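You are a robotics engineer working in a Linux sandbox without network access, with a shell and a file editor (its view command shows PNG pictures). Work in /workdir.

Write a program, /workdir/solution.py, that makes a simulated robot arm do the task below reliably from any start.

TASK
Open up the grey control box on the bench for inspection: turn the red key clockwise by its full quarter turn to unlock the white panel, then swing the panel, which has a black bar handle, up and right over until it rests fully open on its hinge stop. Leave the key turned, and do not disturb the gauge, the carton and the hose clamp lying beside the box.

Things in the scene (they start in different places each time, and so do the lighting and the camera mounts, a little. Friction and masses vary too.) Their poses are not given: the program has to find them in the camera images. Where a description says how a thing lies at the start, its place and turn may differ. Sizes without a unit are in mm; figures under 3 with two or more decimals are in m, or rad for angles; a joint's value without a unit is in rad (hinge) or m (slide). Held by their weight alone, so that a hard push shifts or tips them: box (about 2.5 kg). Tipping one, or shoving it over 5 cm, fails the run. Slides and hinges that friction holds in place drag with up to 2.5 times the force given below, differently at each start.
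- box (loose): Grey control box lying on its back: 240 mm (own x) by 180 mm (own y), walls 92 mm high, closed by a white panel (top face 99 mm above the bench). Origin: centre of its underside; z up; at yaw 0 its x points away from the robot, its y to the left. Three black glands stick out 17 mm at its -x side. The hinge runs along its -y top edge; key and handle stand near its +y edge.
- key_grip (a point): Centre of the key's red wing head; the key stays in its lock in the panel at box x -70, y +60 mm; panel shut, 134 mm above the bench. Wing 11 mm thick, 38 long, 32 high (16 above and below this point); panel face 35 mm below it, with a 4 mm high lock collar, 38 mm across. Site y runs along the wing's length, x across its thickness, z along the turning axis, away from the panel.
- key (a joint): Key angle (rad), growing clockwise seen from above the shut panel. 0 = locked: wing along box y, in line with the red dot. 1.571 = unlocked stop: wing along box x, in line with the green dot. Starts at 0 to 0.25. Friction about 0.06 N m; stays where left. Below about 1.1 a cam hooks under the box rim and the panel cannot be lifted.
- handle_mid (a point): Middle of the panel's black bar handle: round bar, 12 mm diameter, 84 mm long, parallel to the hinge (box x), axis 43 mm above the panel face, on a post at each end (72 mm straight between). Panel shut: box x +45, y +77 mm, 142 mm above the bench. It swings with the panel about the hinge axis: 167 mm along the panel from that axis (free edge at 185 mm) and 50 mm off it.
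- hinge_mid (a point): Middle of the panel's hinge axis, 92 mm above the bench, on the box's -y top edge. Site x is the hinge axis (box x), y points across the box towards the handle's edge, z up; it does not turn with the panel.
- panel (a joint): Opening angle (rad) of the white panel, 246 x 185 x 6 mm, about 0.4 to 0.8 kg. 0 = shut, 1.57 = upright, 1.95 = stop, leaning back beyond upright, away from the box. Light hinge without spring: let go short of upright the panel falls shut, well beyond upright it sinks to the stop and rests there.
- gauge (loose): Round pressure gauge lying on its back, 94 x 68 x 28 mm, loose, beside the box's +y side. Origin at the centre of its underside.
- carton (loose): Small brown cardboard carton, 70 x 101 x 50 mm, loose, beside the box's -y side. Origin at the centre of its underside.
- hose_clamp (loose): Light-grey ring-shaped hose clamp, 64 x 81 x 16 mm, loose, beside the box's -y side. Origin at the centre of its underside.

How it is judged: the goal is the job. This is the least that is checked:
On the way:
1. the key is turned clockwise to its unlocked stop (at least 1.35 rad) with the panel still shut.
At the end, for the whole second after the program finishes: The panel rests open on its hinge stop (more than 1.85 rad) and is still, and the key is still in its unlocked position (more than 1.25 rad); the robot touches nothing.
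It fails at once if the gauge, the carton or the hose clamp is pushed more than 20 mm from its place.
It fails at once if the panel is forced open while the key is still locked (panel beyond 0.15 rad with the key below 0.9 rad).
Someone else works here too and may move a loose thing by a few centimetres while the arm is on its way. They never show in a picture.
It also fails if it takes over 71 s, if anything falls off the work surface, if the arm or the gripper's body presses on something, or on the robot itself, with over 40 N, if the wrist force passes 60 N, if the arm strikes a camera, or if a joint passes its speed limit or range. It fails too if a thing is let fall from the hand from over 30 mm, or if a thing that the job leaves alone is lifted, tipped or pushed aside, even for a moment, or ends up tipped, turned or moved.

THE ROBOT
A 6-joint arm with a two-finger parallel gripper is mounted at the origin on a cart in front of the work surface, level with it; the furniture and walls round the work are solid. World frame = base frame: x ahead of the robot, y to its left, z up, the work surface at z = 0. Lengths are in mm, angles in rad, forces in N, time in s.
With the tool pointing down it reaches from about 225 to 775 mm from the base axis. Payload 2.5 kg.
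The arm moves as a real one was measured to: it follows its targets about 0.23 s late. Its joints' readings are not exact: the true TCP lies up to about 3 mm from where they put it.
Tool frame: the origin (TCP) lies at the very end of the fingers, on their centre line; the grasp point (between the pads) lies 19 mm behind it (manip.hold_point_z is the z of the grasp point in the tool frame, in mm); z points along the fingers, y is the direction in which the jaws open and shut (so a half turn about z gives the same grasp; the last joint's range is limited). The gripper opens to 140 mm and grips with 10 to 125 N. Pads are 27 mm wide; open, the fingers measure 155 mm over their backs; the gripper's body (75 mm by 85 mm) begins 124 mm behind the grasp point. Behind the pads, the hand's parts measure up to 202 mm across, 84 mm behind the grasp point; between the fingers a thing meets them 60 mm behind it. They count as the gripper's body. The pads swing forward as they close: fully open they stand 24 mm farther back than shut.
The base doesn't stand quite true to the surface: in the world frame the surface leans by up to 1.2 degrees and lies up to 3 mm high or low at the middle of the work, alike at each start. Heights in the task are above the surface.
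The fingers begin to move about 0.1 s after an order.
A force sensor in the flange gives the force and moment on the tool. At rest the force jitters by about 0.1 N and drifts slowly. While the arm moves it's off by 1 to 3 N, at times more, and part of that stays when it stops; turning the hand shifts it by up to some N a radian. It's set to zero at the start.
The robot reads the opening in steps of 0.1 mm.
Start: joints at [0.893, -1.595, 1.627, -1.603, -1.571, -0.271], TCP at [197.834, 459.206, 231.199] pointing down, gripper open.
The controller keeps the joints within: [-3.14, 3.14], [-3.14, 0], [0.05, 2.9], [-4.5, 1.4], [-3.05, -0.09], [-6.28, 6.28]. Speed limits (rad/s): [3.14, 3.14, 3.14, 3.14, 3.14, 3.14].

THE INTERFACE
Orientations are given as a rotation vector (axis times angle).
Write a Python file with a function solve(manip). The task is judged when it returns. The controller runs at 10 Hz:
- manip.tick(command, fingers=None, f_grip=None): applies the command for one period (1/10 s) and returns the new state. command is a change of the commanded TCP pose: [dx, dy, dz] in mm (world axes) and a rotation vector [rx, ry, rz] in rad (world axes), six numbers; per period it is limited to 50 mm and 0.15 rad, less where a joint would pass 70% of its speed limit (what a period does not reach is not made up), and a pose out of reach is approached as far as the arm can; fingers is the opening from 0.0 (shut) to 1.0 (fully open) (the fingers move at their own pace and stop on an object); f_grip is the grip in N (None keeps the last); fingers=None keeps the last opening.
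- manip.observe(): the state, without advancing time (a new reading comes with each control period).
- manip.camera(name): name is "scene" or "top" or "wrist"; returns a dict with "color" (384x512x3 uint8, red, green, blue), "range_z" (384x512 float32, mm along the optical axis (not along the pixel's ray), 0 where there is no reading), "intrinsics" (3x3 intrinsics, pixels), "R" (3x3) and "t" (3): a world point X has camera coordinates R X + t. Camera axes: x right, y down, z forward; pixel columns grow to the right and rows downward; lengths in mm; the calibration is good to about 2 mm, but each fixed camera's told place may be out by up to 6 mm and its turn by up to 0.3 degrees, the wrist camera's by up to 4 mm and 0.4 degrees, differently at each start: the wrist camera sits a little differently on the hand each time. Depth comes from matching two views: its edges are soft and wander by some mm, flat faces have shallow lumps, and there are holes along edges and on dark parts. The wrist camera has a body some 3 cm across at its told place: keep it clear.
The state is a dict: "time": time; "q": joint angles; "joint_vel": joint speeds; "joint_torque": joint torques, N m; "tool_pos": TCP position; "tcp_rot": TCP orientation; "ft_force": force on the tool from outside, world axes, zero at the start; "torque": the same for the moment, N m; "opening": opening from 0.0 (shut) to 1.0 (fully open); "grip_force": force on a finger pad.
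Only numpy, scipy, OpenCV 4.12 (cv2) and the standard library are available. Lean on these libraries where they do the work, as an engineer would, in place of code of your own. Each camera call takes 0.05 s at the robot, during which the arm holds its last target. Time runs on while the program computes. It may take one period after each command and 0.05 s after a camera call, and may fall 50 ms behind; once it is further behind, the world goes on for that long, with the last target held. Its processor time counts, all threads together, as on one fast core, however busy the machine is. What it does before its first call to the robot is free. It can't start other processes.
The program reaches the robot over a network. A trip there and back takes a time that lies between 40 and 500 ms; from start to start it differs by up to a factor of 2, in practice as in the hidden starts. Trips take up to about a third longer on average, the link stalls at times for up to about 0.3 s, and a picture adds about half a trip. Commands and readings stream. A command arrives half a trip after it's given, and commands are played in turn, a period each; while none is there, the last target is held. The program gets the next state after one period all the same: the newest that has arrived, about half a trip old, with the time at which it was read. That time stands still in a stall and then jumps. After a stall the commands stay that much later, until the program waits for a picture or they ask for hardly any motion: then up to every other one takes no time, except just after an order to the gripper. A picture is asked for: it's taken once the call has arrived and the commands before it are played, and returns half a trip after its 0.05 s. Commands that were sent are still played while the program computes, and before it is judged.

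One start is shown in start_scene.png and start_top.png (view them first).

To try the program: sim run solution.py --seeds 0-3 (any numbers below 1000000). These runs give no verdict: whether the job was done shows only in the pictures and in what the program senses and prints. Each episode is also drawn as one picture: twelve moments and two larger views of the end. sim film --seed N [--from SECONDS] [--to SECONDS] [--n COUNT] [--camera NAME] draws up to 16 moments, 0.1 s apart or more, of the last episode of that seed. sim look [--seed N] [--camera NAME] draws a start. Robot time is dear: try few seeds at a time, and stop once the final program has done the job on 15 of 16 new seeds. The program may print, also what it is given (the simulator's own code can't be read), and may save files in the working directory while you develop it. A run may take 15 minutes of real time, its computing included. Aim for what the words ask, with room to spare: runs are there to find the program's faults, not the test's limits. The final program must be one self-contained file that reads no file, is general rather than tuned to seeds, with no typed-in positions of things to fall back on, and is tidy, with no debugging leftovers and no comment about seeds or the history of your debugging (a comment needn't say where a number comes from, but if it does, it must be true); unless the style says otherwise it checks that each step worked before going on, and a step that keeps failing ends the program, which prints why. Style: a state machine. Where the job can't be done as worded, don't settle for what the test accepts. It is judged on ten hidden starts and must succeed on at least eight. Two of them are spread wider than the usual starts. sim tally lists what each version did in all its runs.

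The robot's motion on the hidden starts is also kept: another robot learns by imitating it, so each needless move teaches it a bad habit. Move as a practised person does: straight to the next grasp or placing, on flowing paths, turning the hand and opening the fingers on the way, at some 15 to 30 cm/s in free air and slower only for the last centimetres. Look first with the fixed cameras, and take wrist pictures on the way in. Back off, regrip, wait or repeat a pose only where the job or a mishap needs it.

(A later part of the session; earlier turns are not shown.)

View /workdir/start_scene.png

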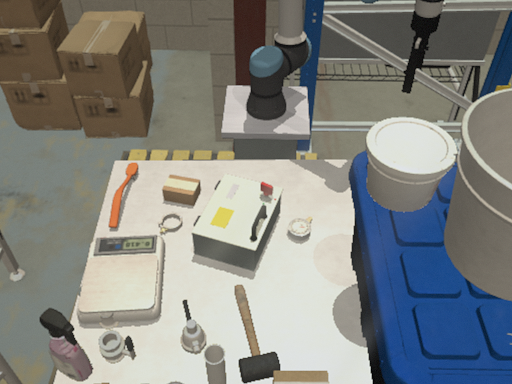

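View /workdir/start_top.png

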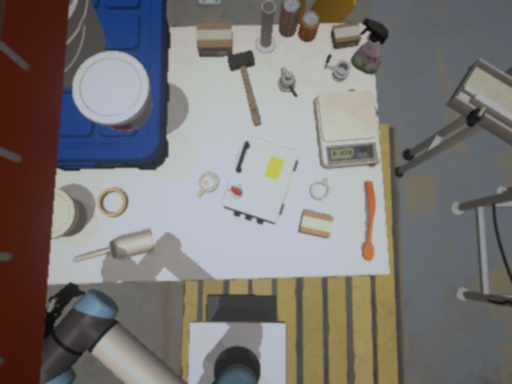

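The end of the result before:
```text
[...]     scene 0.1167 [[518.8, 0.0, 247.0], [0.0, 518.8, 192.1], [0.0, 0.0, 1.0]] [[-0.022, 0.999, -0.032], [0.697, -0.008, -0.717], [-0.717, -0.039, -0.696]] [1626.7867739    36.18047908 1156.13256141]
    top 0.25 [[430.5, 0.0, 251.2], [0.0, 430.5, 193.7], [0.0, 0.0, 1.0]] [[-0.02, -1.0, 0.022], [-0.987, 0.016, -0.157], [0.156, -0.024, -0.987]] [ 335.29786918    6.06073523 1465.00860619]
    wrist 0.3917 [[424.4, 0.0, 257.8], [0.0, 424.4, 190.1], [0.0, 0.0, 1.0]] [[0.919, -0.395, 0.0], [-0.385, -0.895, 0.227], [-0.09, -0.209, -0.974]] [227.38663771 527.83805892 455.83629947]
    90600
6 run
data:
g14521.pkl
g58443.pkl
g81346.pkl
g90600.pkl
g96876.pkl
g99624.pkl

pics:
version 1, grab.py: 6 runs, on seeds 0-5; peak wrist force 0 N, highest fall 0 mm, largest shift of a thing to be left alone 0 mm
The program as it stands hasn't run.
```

```bash
cd /workdir; i=0; for k in 58443 14521 96876 99624 81346 90600; do mv data/g$k.pkl data/s$i.pkl; i=$((i+1)); done
cat > v.py <<'E'
import pickle,numpy as np,cv2
D=[pickle.load(open(f'data/s{i}.pkl','rb')) for i in range(6)]
rows=[np.hstack([d[n]['color'] for d in D[a:a+3]]) for a in (0,3) for n in ('top','scene')]
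cv2.imwrite('a.png',np.vstack(rows)[:,:,::-1])
def cloud(c):
    K=c['intrinsics'];z=c['range_z'];v,u=np.mgrid[:384,:512]
    P=np.stack([(u-K[0,2])/K[0,0]*z,(v-K[1,2])/K[1,1]*z,z],-1)
    return (P-c['t'])@c['R']
r=[]
for n in ('top','scene','wrist'):
    c=D[0][n];Z=cloud(c)[...,2]
    im=cv2.applyColorMap(np.clip((Z+20)/(200 if n!='wrist' else 400)*255,0,255).astype('u1'),cv2.COLORMAP_TURBO);im[c['range_z']==0]=0
    r.append(np.vstack([c['color'][:,:,::-1],im]))
cv2.imwrite('b.png',np.hstack(r))
E
python3 v.py
```

View /workdir/a.png

View /workdir/b.png

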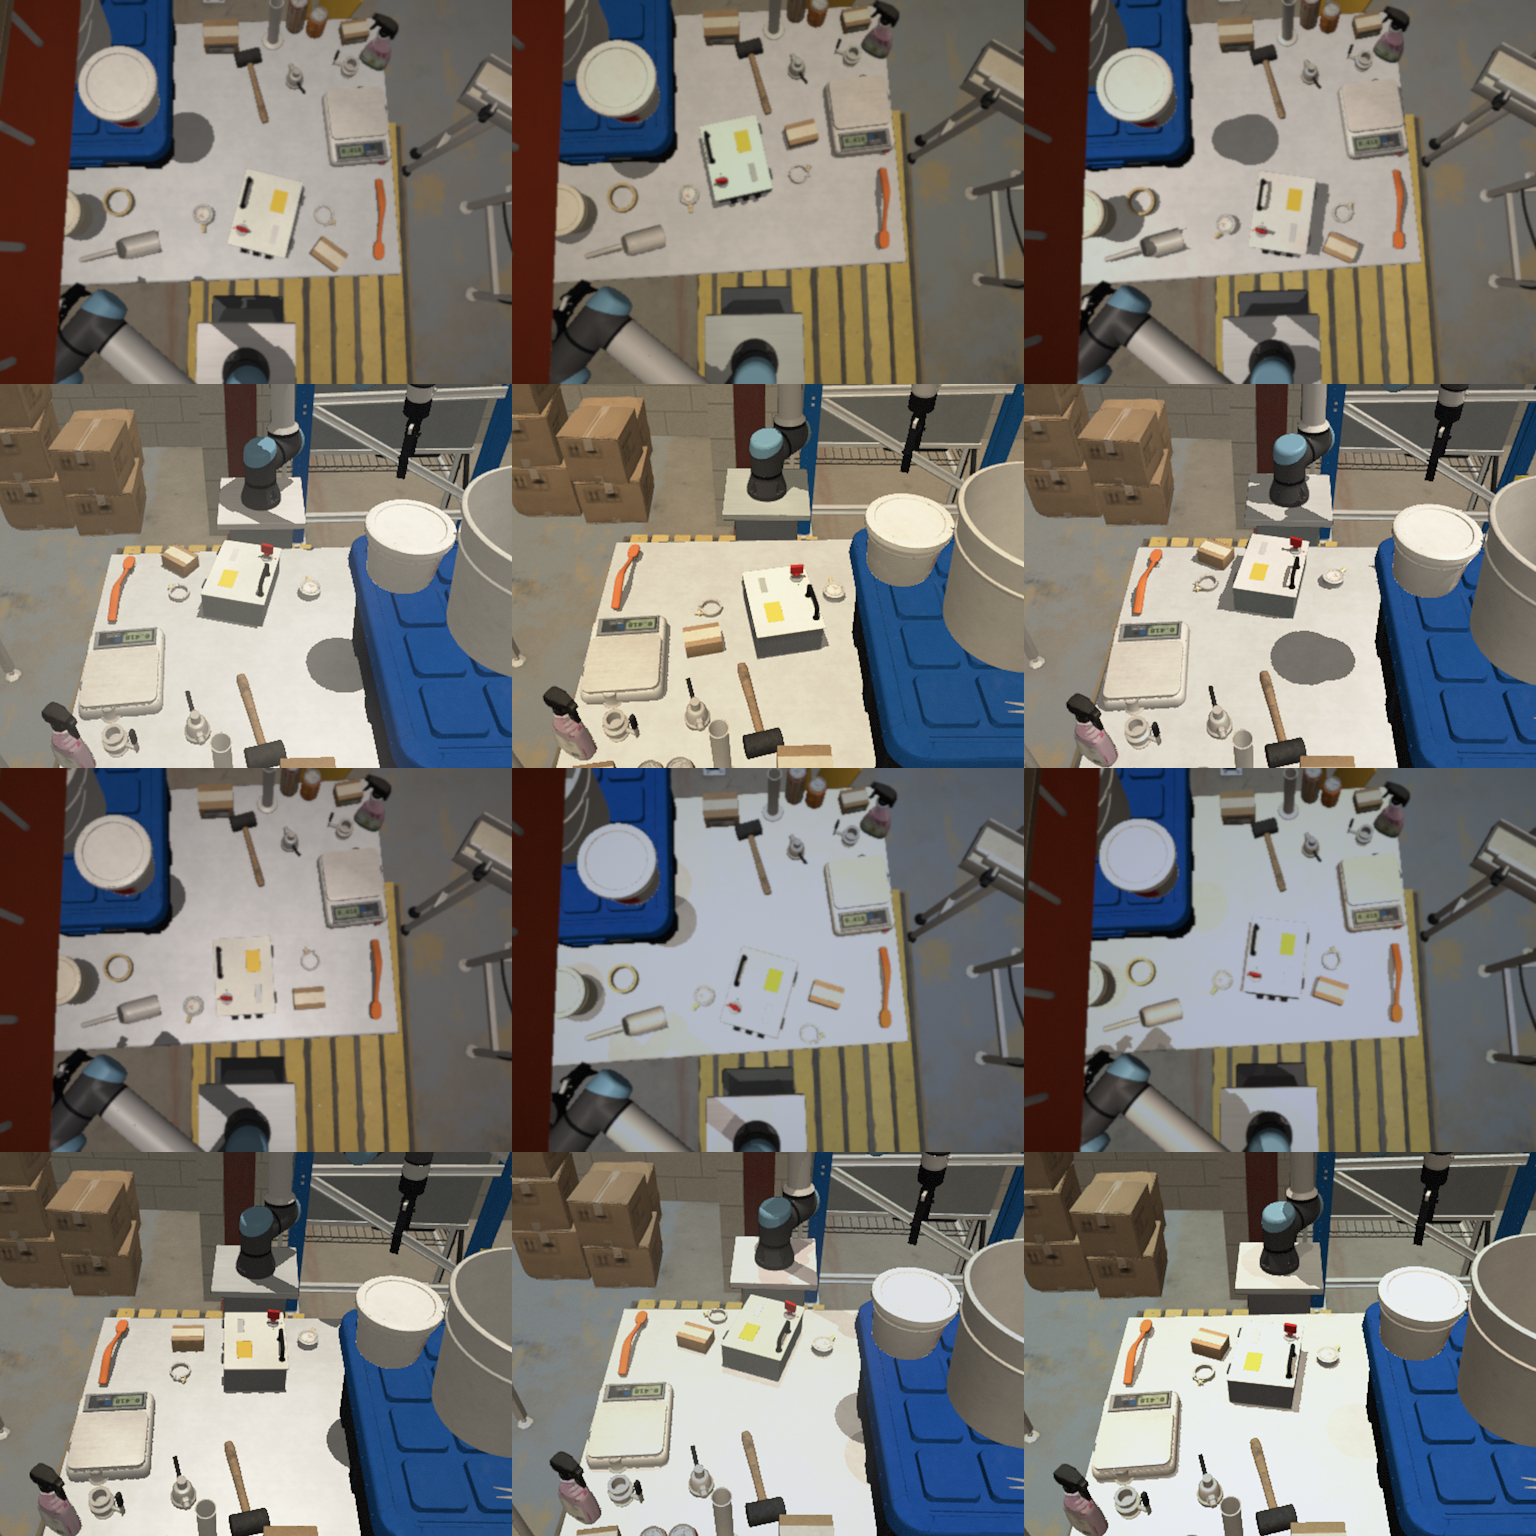

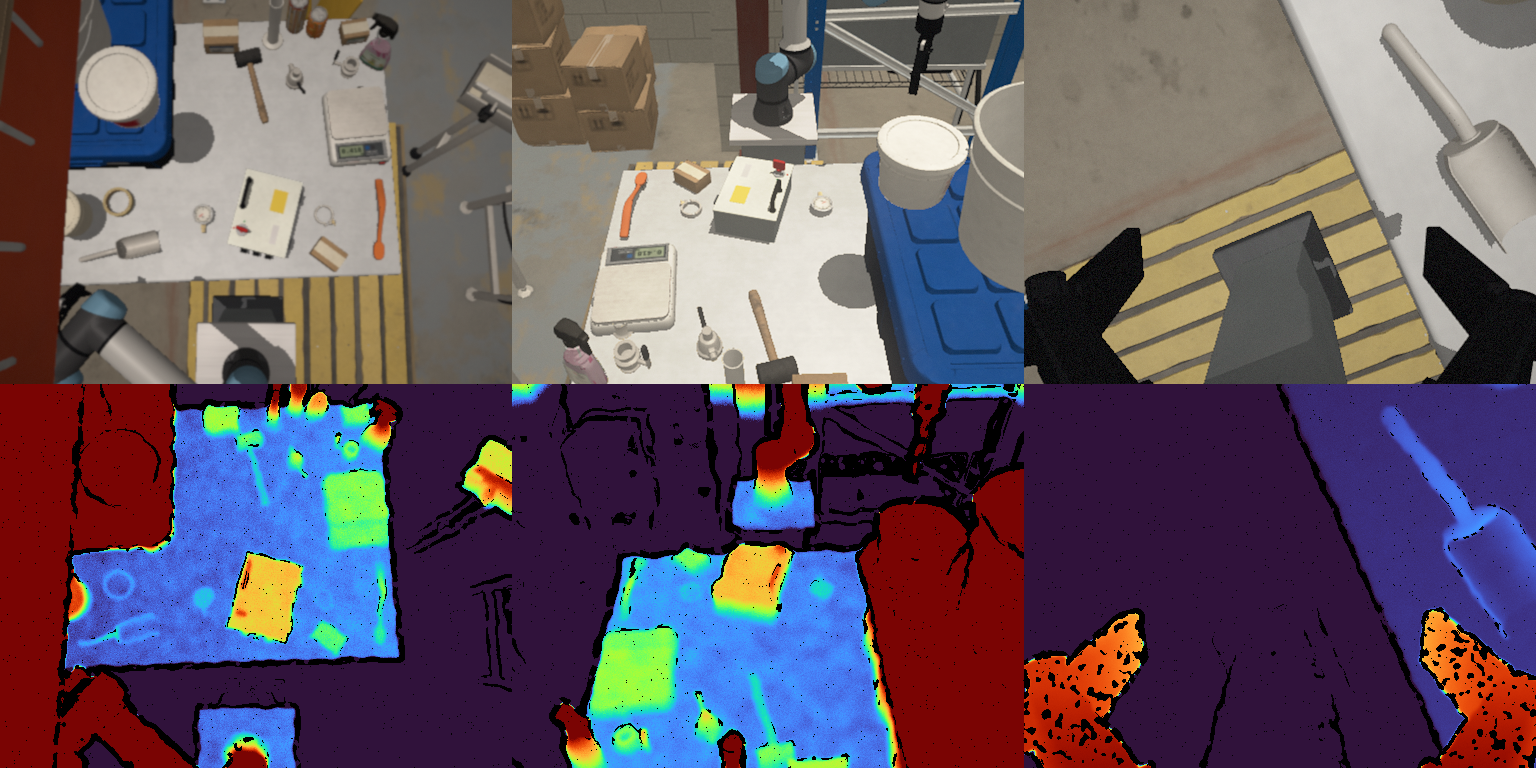

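```bash
cd /workdir; cat > co.py <<'E'
import pickle,numpy as np,cv2
def cloud(c):
    K=c['intrinsics'];z=c['range_z'];v,u=np.mgrid[:384,:512]
    P=np.stack([(u-K[0,2])/K[0,0]*z,(v-K[1,2])/K[1,1]*z,z],-1)
    return (P-c['t'])@c['R']
def plane(p,tol):
    k=np.ones(len(p),bool)
    for t in (4*tol,2*tol,tol,tol):
        A=np.c_[p[:,:2],np.ones(len(p))]; w=np.linalg.lstsq(A[k],p[k,2],rcond=None)[0]; k=abs(A@w-p[:,2])<t
    return w
def coarse(c):
    P=cloud(c);ok=c['range_z']>0
    w=plane(P[ok&(abs(P[...,2])<25)&(P[...,0]>250)][::5],3)
    h=P[...,2]-P[...,:2]@w[:2]-w[2]
    m=(ok&(h>80)&(h<160)).astype('u1'); m=cv2.morphologyEx(m,cv2.MORPH_OPEN,np.ones((3,3)))
    n,l=cv2.connectedComponents(m); col=c['color'].astype(float)
    red=(col[...,0]>1.8*col[...,1])&(col[...,0]>1.6*col[...,2])
    for i in range(1,n):
        k=(l==i)&(abs(h-99)<12)
        if k.sum()<1500: continue
        (cx,cy),(a,b),an=cv2.minAreaRect(P[k][:,:2].astype('f4')); an=np.radians(an)
        if a<b: a,b,an=b,a,an+np.pi/2
        an=(an+np.pi/2)%np.pi-np.pi/2
        return np.array([cx,cy,w@[cx,cy,1]]),an,(a,b,np.median(h[k]),w,(red&(l==i)).sum())
if __name__=='__main__':
    np.set_printoptions(precision=4,suppress=True)
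    for i in range(6):
        d=pickle.load(open(f'data/s{i}.pkl','rb'))
        for n in ('top','scene'): print(i,n,coarse(d[n]))
    P=cloud(d['top'])[d['top']['range_z']>0];P=np.vstack([P,cloud(d['scene'])[d['scene']['range_z']>0]]);P=P[P[:,2]<900]
    ys=range(700,-650,-50)
    print('    ',*['%4d'%y for y in ys])
    for x in range(1000,150,-50):
        print('%4d'%x,*['%4d'%np.max(P[(abs(P[:,0]-x)<25)&(abs(P[:,1]-y)<25),2],initial=-99) for y in ys])
E
python3 co.py
```

```text
0 top (array([503.2035, -58.4652,  10.4683]), np.float64(-0.21876763143148548), (242.56170654296875, 185.1425323486328, np.float64(98.38513898839722), array([ 0.    , -0.0193,  9.3363]), np.int64(40)))
0 scene (array([498.8619, -57.1386,  14.9996]), np.float64(-0.24160024303728012), (252.656005859375, 184.9438018798828, np.float64(97.05913636042497), array([-0.0018, -0.0168, 14.9582]), np.int64(85)))
1 top (array([648.1201,  53.1242,   3.7127]), np.float64(0.19735313646140162), (239.31776428222656, 187.74871826171875, np.float64(98.24217777213603), array([ 0.0004, -0.0169,  4.3828]), np.int64(48)))
1 scene (array([652.4803,  52.6706,  -5.056 ]), np.float64(0.16091511728142183), (259.9227294921875, 193.31341552734375, np.float64(98.60567593281613), array([ 0.0039, -0.0178, -6.6809]), np.int64(93)))
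2 top (array([487.4005, -48.2462,   4.9633]), np.float64(-0.16593930383591093), (240.352294921875, 183.68724060058594, np.float64(98.21279260597417), array([ 0.0021, -0.0184,  3.0433]), np.int64(30)))
2 scene (array([485.4501, -43.2378,   0.001 ]), np.float64(-0.15512633717797097), (246.18873596191406, 180.926513671875, np.float64(98.40526025869765), array([ 0.001 , -0.0161, -1.1929]), np.int64(62)))
3 top (array([500.4332,  -2.3215,   1.4312]), np.float64(0.0669410423902852), (242.2559051513672, 187.16598510742188, np.float64(98.52987254469924), array([-0.0016, -0.0239,  2.1674]), np.int64(35)))
3 scene (array([503.495 ,  -2.6154,  -3.3493]), np.float64(0.1038911375136169), (248.4202880859375, 185.4241943359375, np.float64(97.53826328229269), array([ 0.0047, -0.0225, -5.756 ]), np.int64(67)))
4 top (array([474.4343, -20.0686,   0.7832]), np.float64(-0.32040837285684987), (246.321044921875, 184.938720703125, np.float64(97.97019222470985), array([-0.0022, -0.0204,  1.4014]), np.int64(39)))
4 scene (array([476.9999, -28.1288,  10.0825]), np.float64(-0.27848635571542246), (262.8605651855469, 188.01490783691406, np.float64(99.40463728597237), array([-0.0008, -0.0219,  9.859 ]), np.int64(72)))
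5 top (array([569.9809, -32.8354,   4.6314]), np.float64(-0.13512959265894775), (244.42999267578125, 187.17578125, np.float64(98.5686069886779), array([-0.0007, -0.0197,  4.3851]), np.int64(36)))
5 scene (array([577.8267, -37.5341,   6.0051]), np.float64(-0.10520138780280064), (246.46783447265625, 182.1793975830078, np.float64(96.32081489667661), array([-0.0008, -0.0219,  5.6308]), np.int64(71)))
      700  650  600  550  500  450  400  350  300  250  200  150  100   50    0  -50 -100 -150 -200 -250 -300 -350 -400 -450 -500 -550 -600
1000  -99  -99  -99  -99  -99  -99  610  614  341  337  335    9   12   48   53   46   52   95   76   20   95   76  137  200  153  -99  -99
 950  -99  -99  -99  -99  -99  -99  587  615  340  340  334    7   13   16   41   45   20   89   73   55   68   71   76   72  119   80  -99
 900  -99  -99  -99  -99  -99  -99  571  614  345  338  336    9   14   16   26   43   15   28   66   65   78   81   80   75   29   37  -99
 850  -99  -99  -99  -99  456  499  610  644  476  474  333   10   10   13   14   39   26   17   29   69   73   77   76   76   39  -21  -38
 800  -99  -99  -99  485  605  610  609  473  472  475  466    9   15   14   11   36   20   20   18   65   73   75   79   79   32  -99  -94
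 750  -99  -99  -99  -99  599  596  517  575  473  477  471   10   14   29   16   15   14   15   16   55   73   74   74   75   41  -99  -99
 700  -99  -99  -99  -99  -99  500  470  647  744  476  336   13   10  126  111  112  114  111   14   23   68   72   73   73   42  -99  -99
 650  -99  -99   21  123  152  430  535  602  766  438  334   12   14  141  133  117  116  110   15   21   60   60   49   44   28  -99  -99
 600  -99  -99   30   62  406  427  333  659  704  331   15   13   13  141  132  113  112  102   32   26   18   26   27   61   22  -60  -99
 550  -99  -99  -99  162  391   20  477  570    4  820   22   35   26  124  110  112  113   92   22   25   20   23   22   79   26  -99  -99
 500  -99  -99  -99  147  360   20   16    5  793  852   28   38   39  143  138  113  114   68   65   65   27   23   23   78   28  -89  -99
 450  -99  -99  -99  156  165  350   21   21  203   27   23   21   83  108  109  112  112   78   68   67   36   22   19   53   24  -45  -99
 400  -99  -99   33  288   17   38   42   16  196   27   10    9   32   73   62   72   79   44   38   62   27   20   46   50   21  -69  -99
 350  -99  -99   26  251  269  381  513  663  795  883    9   10   15   27   28   39   43   35   18   17   19   22   49   47   19  -99  -99
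 300  -99  -99  226  135  220  416  377  676  720  899    6   11   13   12   14   12   13   13   16   17   19   20   20   16   19  -99  -99
 250  -99  -87  191  117  -99  531  529  608  616  614  -39  -54  -48  -99  -27  -22  -27  -99  -53  -99  -99  -55  -99  -51  -99  -99  -99
 200  -99  135  -99  -99  516  525  540  666  795  887  617  599  -99  -99  -99  -99  -99  -99  -99  -99  -99  -72  -87  -94  -99  -99  -99
```

```bash
cd /workdir; sed -n '1,/^if __name__/p' co.py | head -n -1 > grab2.py; cat >> grab2.py <<'E'
from scipy.spatial.transform import Rotation as Ro
def solve(m):
    s=m.observe(); top=m.camera('top'); w0=m.camera('wrist'); o,an,inf=coarse(top); print(o,an)
    cur=[s['tool_pos'].copy(),Ro.from_rotvec(s['tcp_rot'])]; log=[]
    B=Ro.from_rotvec([0,0,an]); pics=[(w0,s)]
    def tool(a): return B*Ro.from_rotvec([0,0,a])*Ro.from_rotvec([np.pi,0,0])
    def go(p,R,n,f,wait=6):
        p=o+B.apply(p); dp=p-cur[0]; dr=(R*cur[1].inv()).as_rotvec()
        t=np.linspace(0,1,n+1); 
        for d in np.diff(3*t*t-2*t**3): log.append(m.tick(np.r_[dp,dr]*d,f/140))
        cur[:]=p,R
        for i in range(wait): log.append(m.tick(np.zeros(6)))
        c=m.camera('wrist'); s=m.observe(); pics.append((c,s)); print(s['time'],(s['tool_pos']-p).round(2),s['opening']*140,s['ft_force'].round(1),s['torque'].round(2))
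    go([-70,60,230],tool(np.pi/2),25,50,0)
    go([-70,60,230],tool(np.pi/2),1,50)
    go([-70,60,180],tool(np.pi/2),6,50)
    go([-20,70,190],tool(0),18,50)
    go([-20,70,190],tool(0),2,40)
    go([-20,70,190],tool(-np.pi/2),18,40)
    go([-20,70,190],tool(np.pi/2),36,40)
    go([-20,70,190],tool(np.pi/2),3,11)
    t2=m.camera('scene')
    pickle.dump(dict(top=top,t2=t2,pics=pics,log=log,o=o,an=an),open('/workdir/data/w%d.pkl'%o[0],'wb'))
E
sim run grab2.py --seeds 0,2,4; ls data pics
```

```text
seed 0: ran (18.57 s)
  peaks (forces smoothed over 0.04 s; joint_speed as a share of its limit): {'wrist_N': 0.56, 'joint_speed': 0.41}
  printed:
    [503.19882202 -60.889328    10.73660661] -0.22290538481714162
    3.0333 [-3.87  7.39 -0.15] 49.971999999999994 [-1.  -0.5  0.5] [-0.06  0.02  0.  ]
    3.9333 [0.01 0.05 0.04] 49.971999999999994 [-2.5  0.5 -0.4] [0.01 0.09 0.  ]
    5.325 [-0.02  0.01  0.06] 49.971999999999994 [-2.1  0.1 -0.1] [0.   0.08 0.  ]
    7.925 [0.01 0.01 0.01] 49.971999999999994 [ 7.6 -8.2 -0.4] [-0.29 -0.25 -0.1 ]
    8.9167 [0.01 0.03 0.02] 40.052 [ 7.5 -8.3 -0.5] [-0.29 -0.26 -0.1 ]
    11.5167 [ 0.01 -0.    0.02] 40.052 [ -2.6 -17.8  -0.8] [-0.61  0.1  -0.16]
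    15.9167 [0.01 0.02 0.02] 40.052 [-2.   0.1 -0.5] [0.   0.07 0.01]
    17.0167 [ 0.01 -0.    0.01] 11.036 [-1.9  0.4 -0.5] [0.   0.06 0.01]
seed 2: ran (18.41 s)
  peaks (forces smoothed over 0.04 s; joint_speed as a share of its limit): {'wrist_N': 0.54, 'joint_speed': 0.41}
  printed:
    [490.69122314 -45.8041687    4.51131505] -0.18311749181524917
    2.9917 [-3.38  6.74 -0.06] 49.971999999999994 [ 1.  -0.6 -0. ] [-0.07 -0.02  0.01]
    3.875 [ 0.02 -0.01 -0.01] 49.971999999999994 [0.7 0.1 0.4] [-0.01 -0.    0.01]
    5.2583 [ 0.03 -0.01  0.11] 49.971999999999994 [0.5 0.2 0.2] [-0.01 -0.    0.01]
    7.85 [0.01 0.02 0.01] 49.971999999999994 [-3.  -1.3 -0.4] [ 0.01 -0.02 -0.04]
    8.8333 [0.02 0.02 0.01] 40.052 [-2.8 -1.5 -0.2] [ 0.01 -0.02 -0.04]
    11.4167 [0.02 0.02 0.02] 40.052 [-3.9  1.   0.1] [-0.01 -0.03  0.  ]
    15.8 [ 0.01 -0.    0.02] 40.052 [0.1 0.6 0.4] [-0.01 -0.01  0.  ]
    16.8833 [ 0.02 -0.01  0.02] 11.036 [-0.   0.5  0.5] [-0.01 -0.01  0.01]
seed 4: ran (18.25 s)
  peaks (forces smoothed over 0.04 s; joint_speed as a share of its limit): {'wrist_N': 0.51, 'joint_speed': 0.41}
  printed:
    [475.2555542  -21.10404968   0.66746754] -0.3077624855786638
    2.9583 [-3.53  6.64 -0.01] 49.971999999999994 [ 0.8  0.8 -0.2] [-0.07 -0.05  0.01]
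    3.8167 [0.01 0.01 0.  ] 49.971999999999994 [1.4 0.3 0.3] [ 0.   -0.04  0.01]
    5.2167 [ 0.01 -0.    0.16] 49.971999999999994 [ 1.   0.3 -0.2] [-0.   -0.03  0.01]
    7.7833 [0.01 0.02 0.03] 49.971999999999994 [ 1.1  6.3 -0.5] [ 0.18 -0.04 -0.08]
    8.75 [0.04 0.02 0.02] 40.052 [ 1.4  6.6 -0.7] [ 0.19 -0.05 -0.06]
    11.3167 [-0.    0.03 -0.  ] 40.052 [7.1 6.  0. ] [ 0.18 -0.22 -0.1 ]
    15.6833 [0.03 0.02 0.01] 40.052 [ 0.7 -0.3  0.1] [-0.01 -0.02  0.01]
    16.75 [ 0.01  0.03 -0.02] 11.036 [ 0.5 -0.3  0.2] [-0.01 -0.02  0.  ]
seed 0 drawn, picture: /workdir/pics/film_9_0.png
seed 2 drawn, picture: /workdir/pics/film_9_2.png
seed 4 drawn, picture: /workdir/pics/film_9_4.png
3 run
data:
s0.pkl
s1.pkl
s2.pkl
s3.pkl
s4.pkl
s5.pkl
w475.pkl
w490.pkl
w503.pkl

pics:
film_9_0.png
film_9_2.png
film_9_4.png
```

```bash
cd /workdir; cat > v2.py <<'E'
from co import *
rows=[]
for k in (503,490,475):
    d=pickle.load(open(f'data/w{k}.pkl','rb'))
    rows.append(np.hstack([d['pics'][i][0]['color'][:,:,::-1] for i in (1,3,5)]))
r=[]
for i in (1,3,5):
    c=d['pics'][i][0];Z=cloud(c)[...,2]
    im=cv2.applyColorMap(np.clip((Z-80)/80*255,0,255).astype('u1'),cv2.COLORMAP_TURBO);im[c['range_z']==0]=0;r.append(im)
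cv2.imwrite('a.png',np.vstack(rows+[np.hstack(r)]))
E
python3 v2.py
```

View /workdir/a.png

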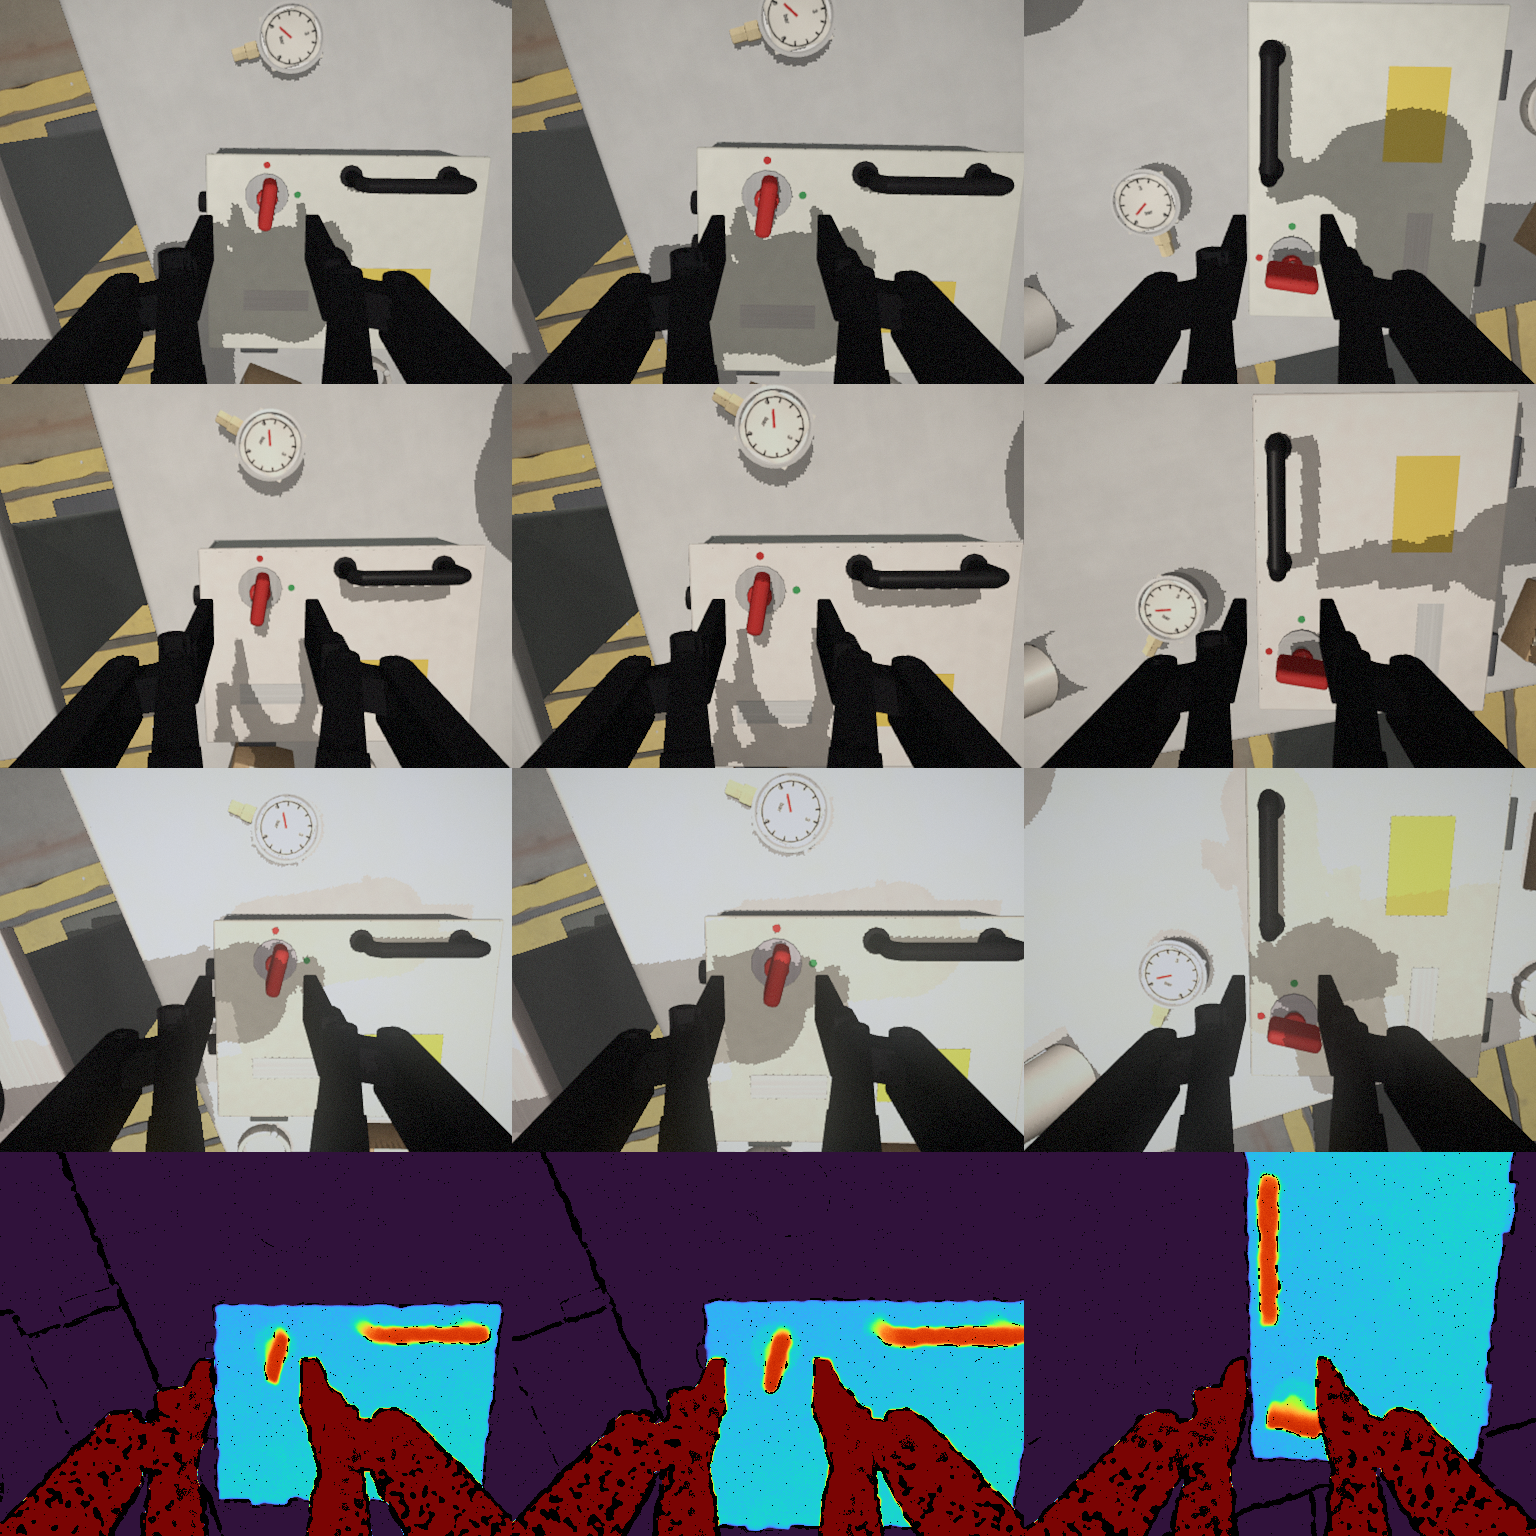

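```bash
cd /workdir; cat > v3.py <<'E'
from co import *
from scipy.spatial.transform import Rotation as Ro
np.set_printoptions(precision=2,suppress=True,linewidth=200)
rows=[]
for k in (503,490,475):
    d=pickle.load(open(f'data/w{k}.pkl','rb'))
    rows.append(cv2.resize(np.hstack([d['pics'][3-1][0]['color'][140:260,190:512,::-1],d['pics'][3][0]['color'][200:320,210:320,::-1]]),None,fx=4,fy=4,interpolation=cv2.INTER_NEAREST))
    for c,s in d['pics']:
        T=Ro.from_rotvec(s['tcp_rot']).as_matrix()
        print(k,s['time'],T.T@(-c['R'].T@c['t']-s['tool_pos']),(c['R']@T).ravel().round(4).tolist(), s['tool_pos'])
cv2.imwrite('a.png',np.vstack(rows))
E
python3 v3.py
```

View /workdir/a.png

View /workdir/pics/film_9_0.png

```text
503 0.0 [  74.74   -0.03 -224.66] [0.0004, 1.0, -0.0, -0.9739, 0.0004, -0.2271, -0.2271, 0.0001, 0.9739] [197.83 459.19 231.18]
503 3.0333 [  80.22   -4.56 -224.52] [-0.0021, 1.0, -0.0, -0.9739, -0.0021, -0.2271, -0.2271, -0.0004, 0.9739] [444.33  20.49 240.59]
503 3.9333 [  74.71   -0.01 -224.61] [0.0005, 1.0, 0.0, -0.9739, 0.0004, -0.2272, -0.2272, 0.0001, 0.9739] [448.2   13.15 240.77]
503 5.325 [  74.73   -0.02 -224.74] [0.0005, 1.0, -0.0001, -0.9739, 0.0005, -0.2271, -0.2271, 0.0002, 0.9739] [448.18  13.11 190.8 ]
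503 7.925 [  74.7    -0.06 -224.63] [0.0009, 1.0, 0.0, -0.9739, 0.0009, -0.2271, -0.2271, 0.0002, 0.9739] [499.17  11.81 200.75]
503 8.9167 [  74.74   -0.02 -224.63] [0.0005, 1.0, -0.0, -0.9739, 0.0005, -0.2271, -0.2271, 0.0001, 0.9739] [499.17  11.83 200.76]
503 11.5167 [  74.7    -0.05 -224.63] [0.001, 1.0, -0.0, -0.9739, 0.0009, -0.2271, -0.2271, 0.0002, 0.9739] [499.17  11.8  200.76]
503 15.9167 [  74.73   -0.01 -224.63] [0.0003, 1.0, -0.0, -0.9739, 0.0003, -0.2271, -0.2271, 0.0001, 0.9739] [499.18  11.82 200.76]
503 17.0167 [  74.75   -0.04 -224.64] [0.0006, 1.0, -0.0, -0.9739, 0.0005, -0.2271, -0.2271, 0.0001, 0.9739] [499.18  11.8  200.75]
490 0.0 [  74.73    0.01 -224.66] [0.0005, 1.0, -0.0, -0.9739, 0.0005, -0.2271, -0.2271, 0.0001, 0.9739] [197.81 459.2  231.18]
490 2.9917 [  80.01   -3.87 -224.62] [-0.0026, 1.0, -0.0, -0.9739, -0.0025, -0.2271, -0.2271, -0.0006, 0.9739] [429.41  32.68 234.45]
490 3.875 [  74.74   -0.03 -224.66] [0.0005, 1.0, -0.0, -0.9739, 0.0005, -0.2271, -0.2271, 0.0002, 0.9739] [432.81  25.93 234.51]
490 5.2583 [  74.74   -0.02 -224.69] [0.0005, 1.0, 0.0, -0.9739, 0.0005, -0.2271, -0.2271, 0.0001, 0.9739] [432.82  25.93 184.62]
490 7.85 [  74.71   -0.04 -224.64] [0.0009, 1.0, -0.0, -0.9739, 0.0009, -0.2271, -0.2271, 0.0002, 0.9739] [483.78  26.68 194.52]
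490 8.8333 [  74.72    0.   -224.65] [0.0005, 1.0, -0.0, -0.9739, 0.0004, -0.2271, -0.2271, 0.0001, 0.9739] [483.79  26.69 194.52]
490 11.4167 [  74.74   -0.05 -224.63] [0.0009, 1.0, -0.0, -0.9739, 0.0008, -0.2271, -0.2271, 0.0002, 0.9739] [483.79  26.69 194.53]
490 15.8 [  74.73    0.01 -224.64] [0.0002, 1.0, -0.0, -0.9739, 0.0002, -0.2271, -0.2271, 0.0001, 0.9739] [483.78  26.66 194.53]
490 16.8833 [  74.73   -0.01 -224.64] [0.0005, 1.0, 0.0, -0.9739, 0.0005, -0.2271, -0.2271, 0.0001, 0.9739] [483.79  26.66 194.53]
475 0.0 [  74.73   -0.01 -224.65] [0.0004, 1.0, -0.0, -0.9739, 0.0004, -0.2271, -0.2271, 0.0001, 0.9739] [197.82 459.2  231.18]
475 2.9583 [  79.26   -4.62 -224.67] [-0.0009, 1.0, -0.0001, -0.9739, -0.0009, -0.2271, -0.2271, -0.0002, 0.9739] [423.19  63.92 230.66]
475 3.8167 [  74.73   -0.02 -224.65] [0.0005, 1.0, -0.0001, -0.9739, 0.0004, -0.2271, -0.2271, 0.0002, 0.9739] [426.73  57.3  230.67]
475 5.2167 [  74.73   -0.02 -224.82] [0.0005, 1.0, 0.0, -0.9739, 0.0005, -0.2271, -0.2271, 0.0001, 0.9739] [426.73  57.28 180.83]
475 7.7833 [  74.73   -0.04 -224.61] [0.0009, 1.0, -0.0, -0.9739, 0.0009, -0.2272, -0.2272, 0.0002, 0.9739] [477.41  51.69 190.69]
475 8.75 [  74.72   -0.   -224.62] [0.0005, 1.0, -0.0, -0.9739, 0.0004, -0.2271, -0.2271, 0.0001, 0.9739] [477.44  51.68 190.69]
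475 11.3167 [  74.74   -0.06 -224.65] [0.0008, 1.0, 0.0, -0.9739, 0.0008, -0.2271, -0.2271, 0.0002, 0.9739] [477.4   51.69 190.67]
475 15.6833 [  74.72   -0.01 -224.64] [0.0002, 1.0, -0.0, -0.9739, 0.0002, -0.2271, -0.2271, 0.0001, 0.9739] [477.43  51.68 190.67]
475 16.75 [  74.71   -0.01 -224.67] [0.0004, 1.0, -0.0001, -0.9739, 0.0004, -0.2271, -0.2271, 0.0002, 0.9739] [477.41  51.69 190.64]
```

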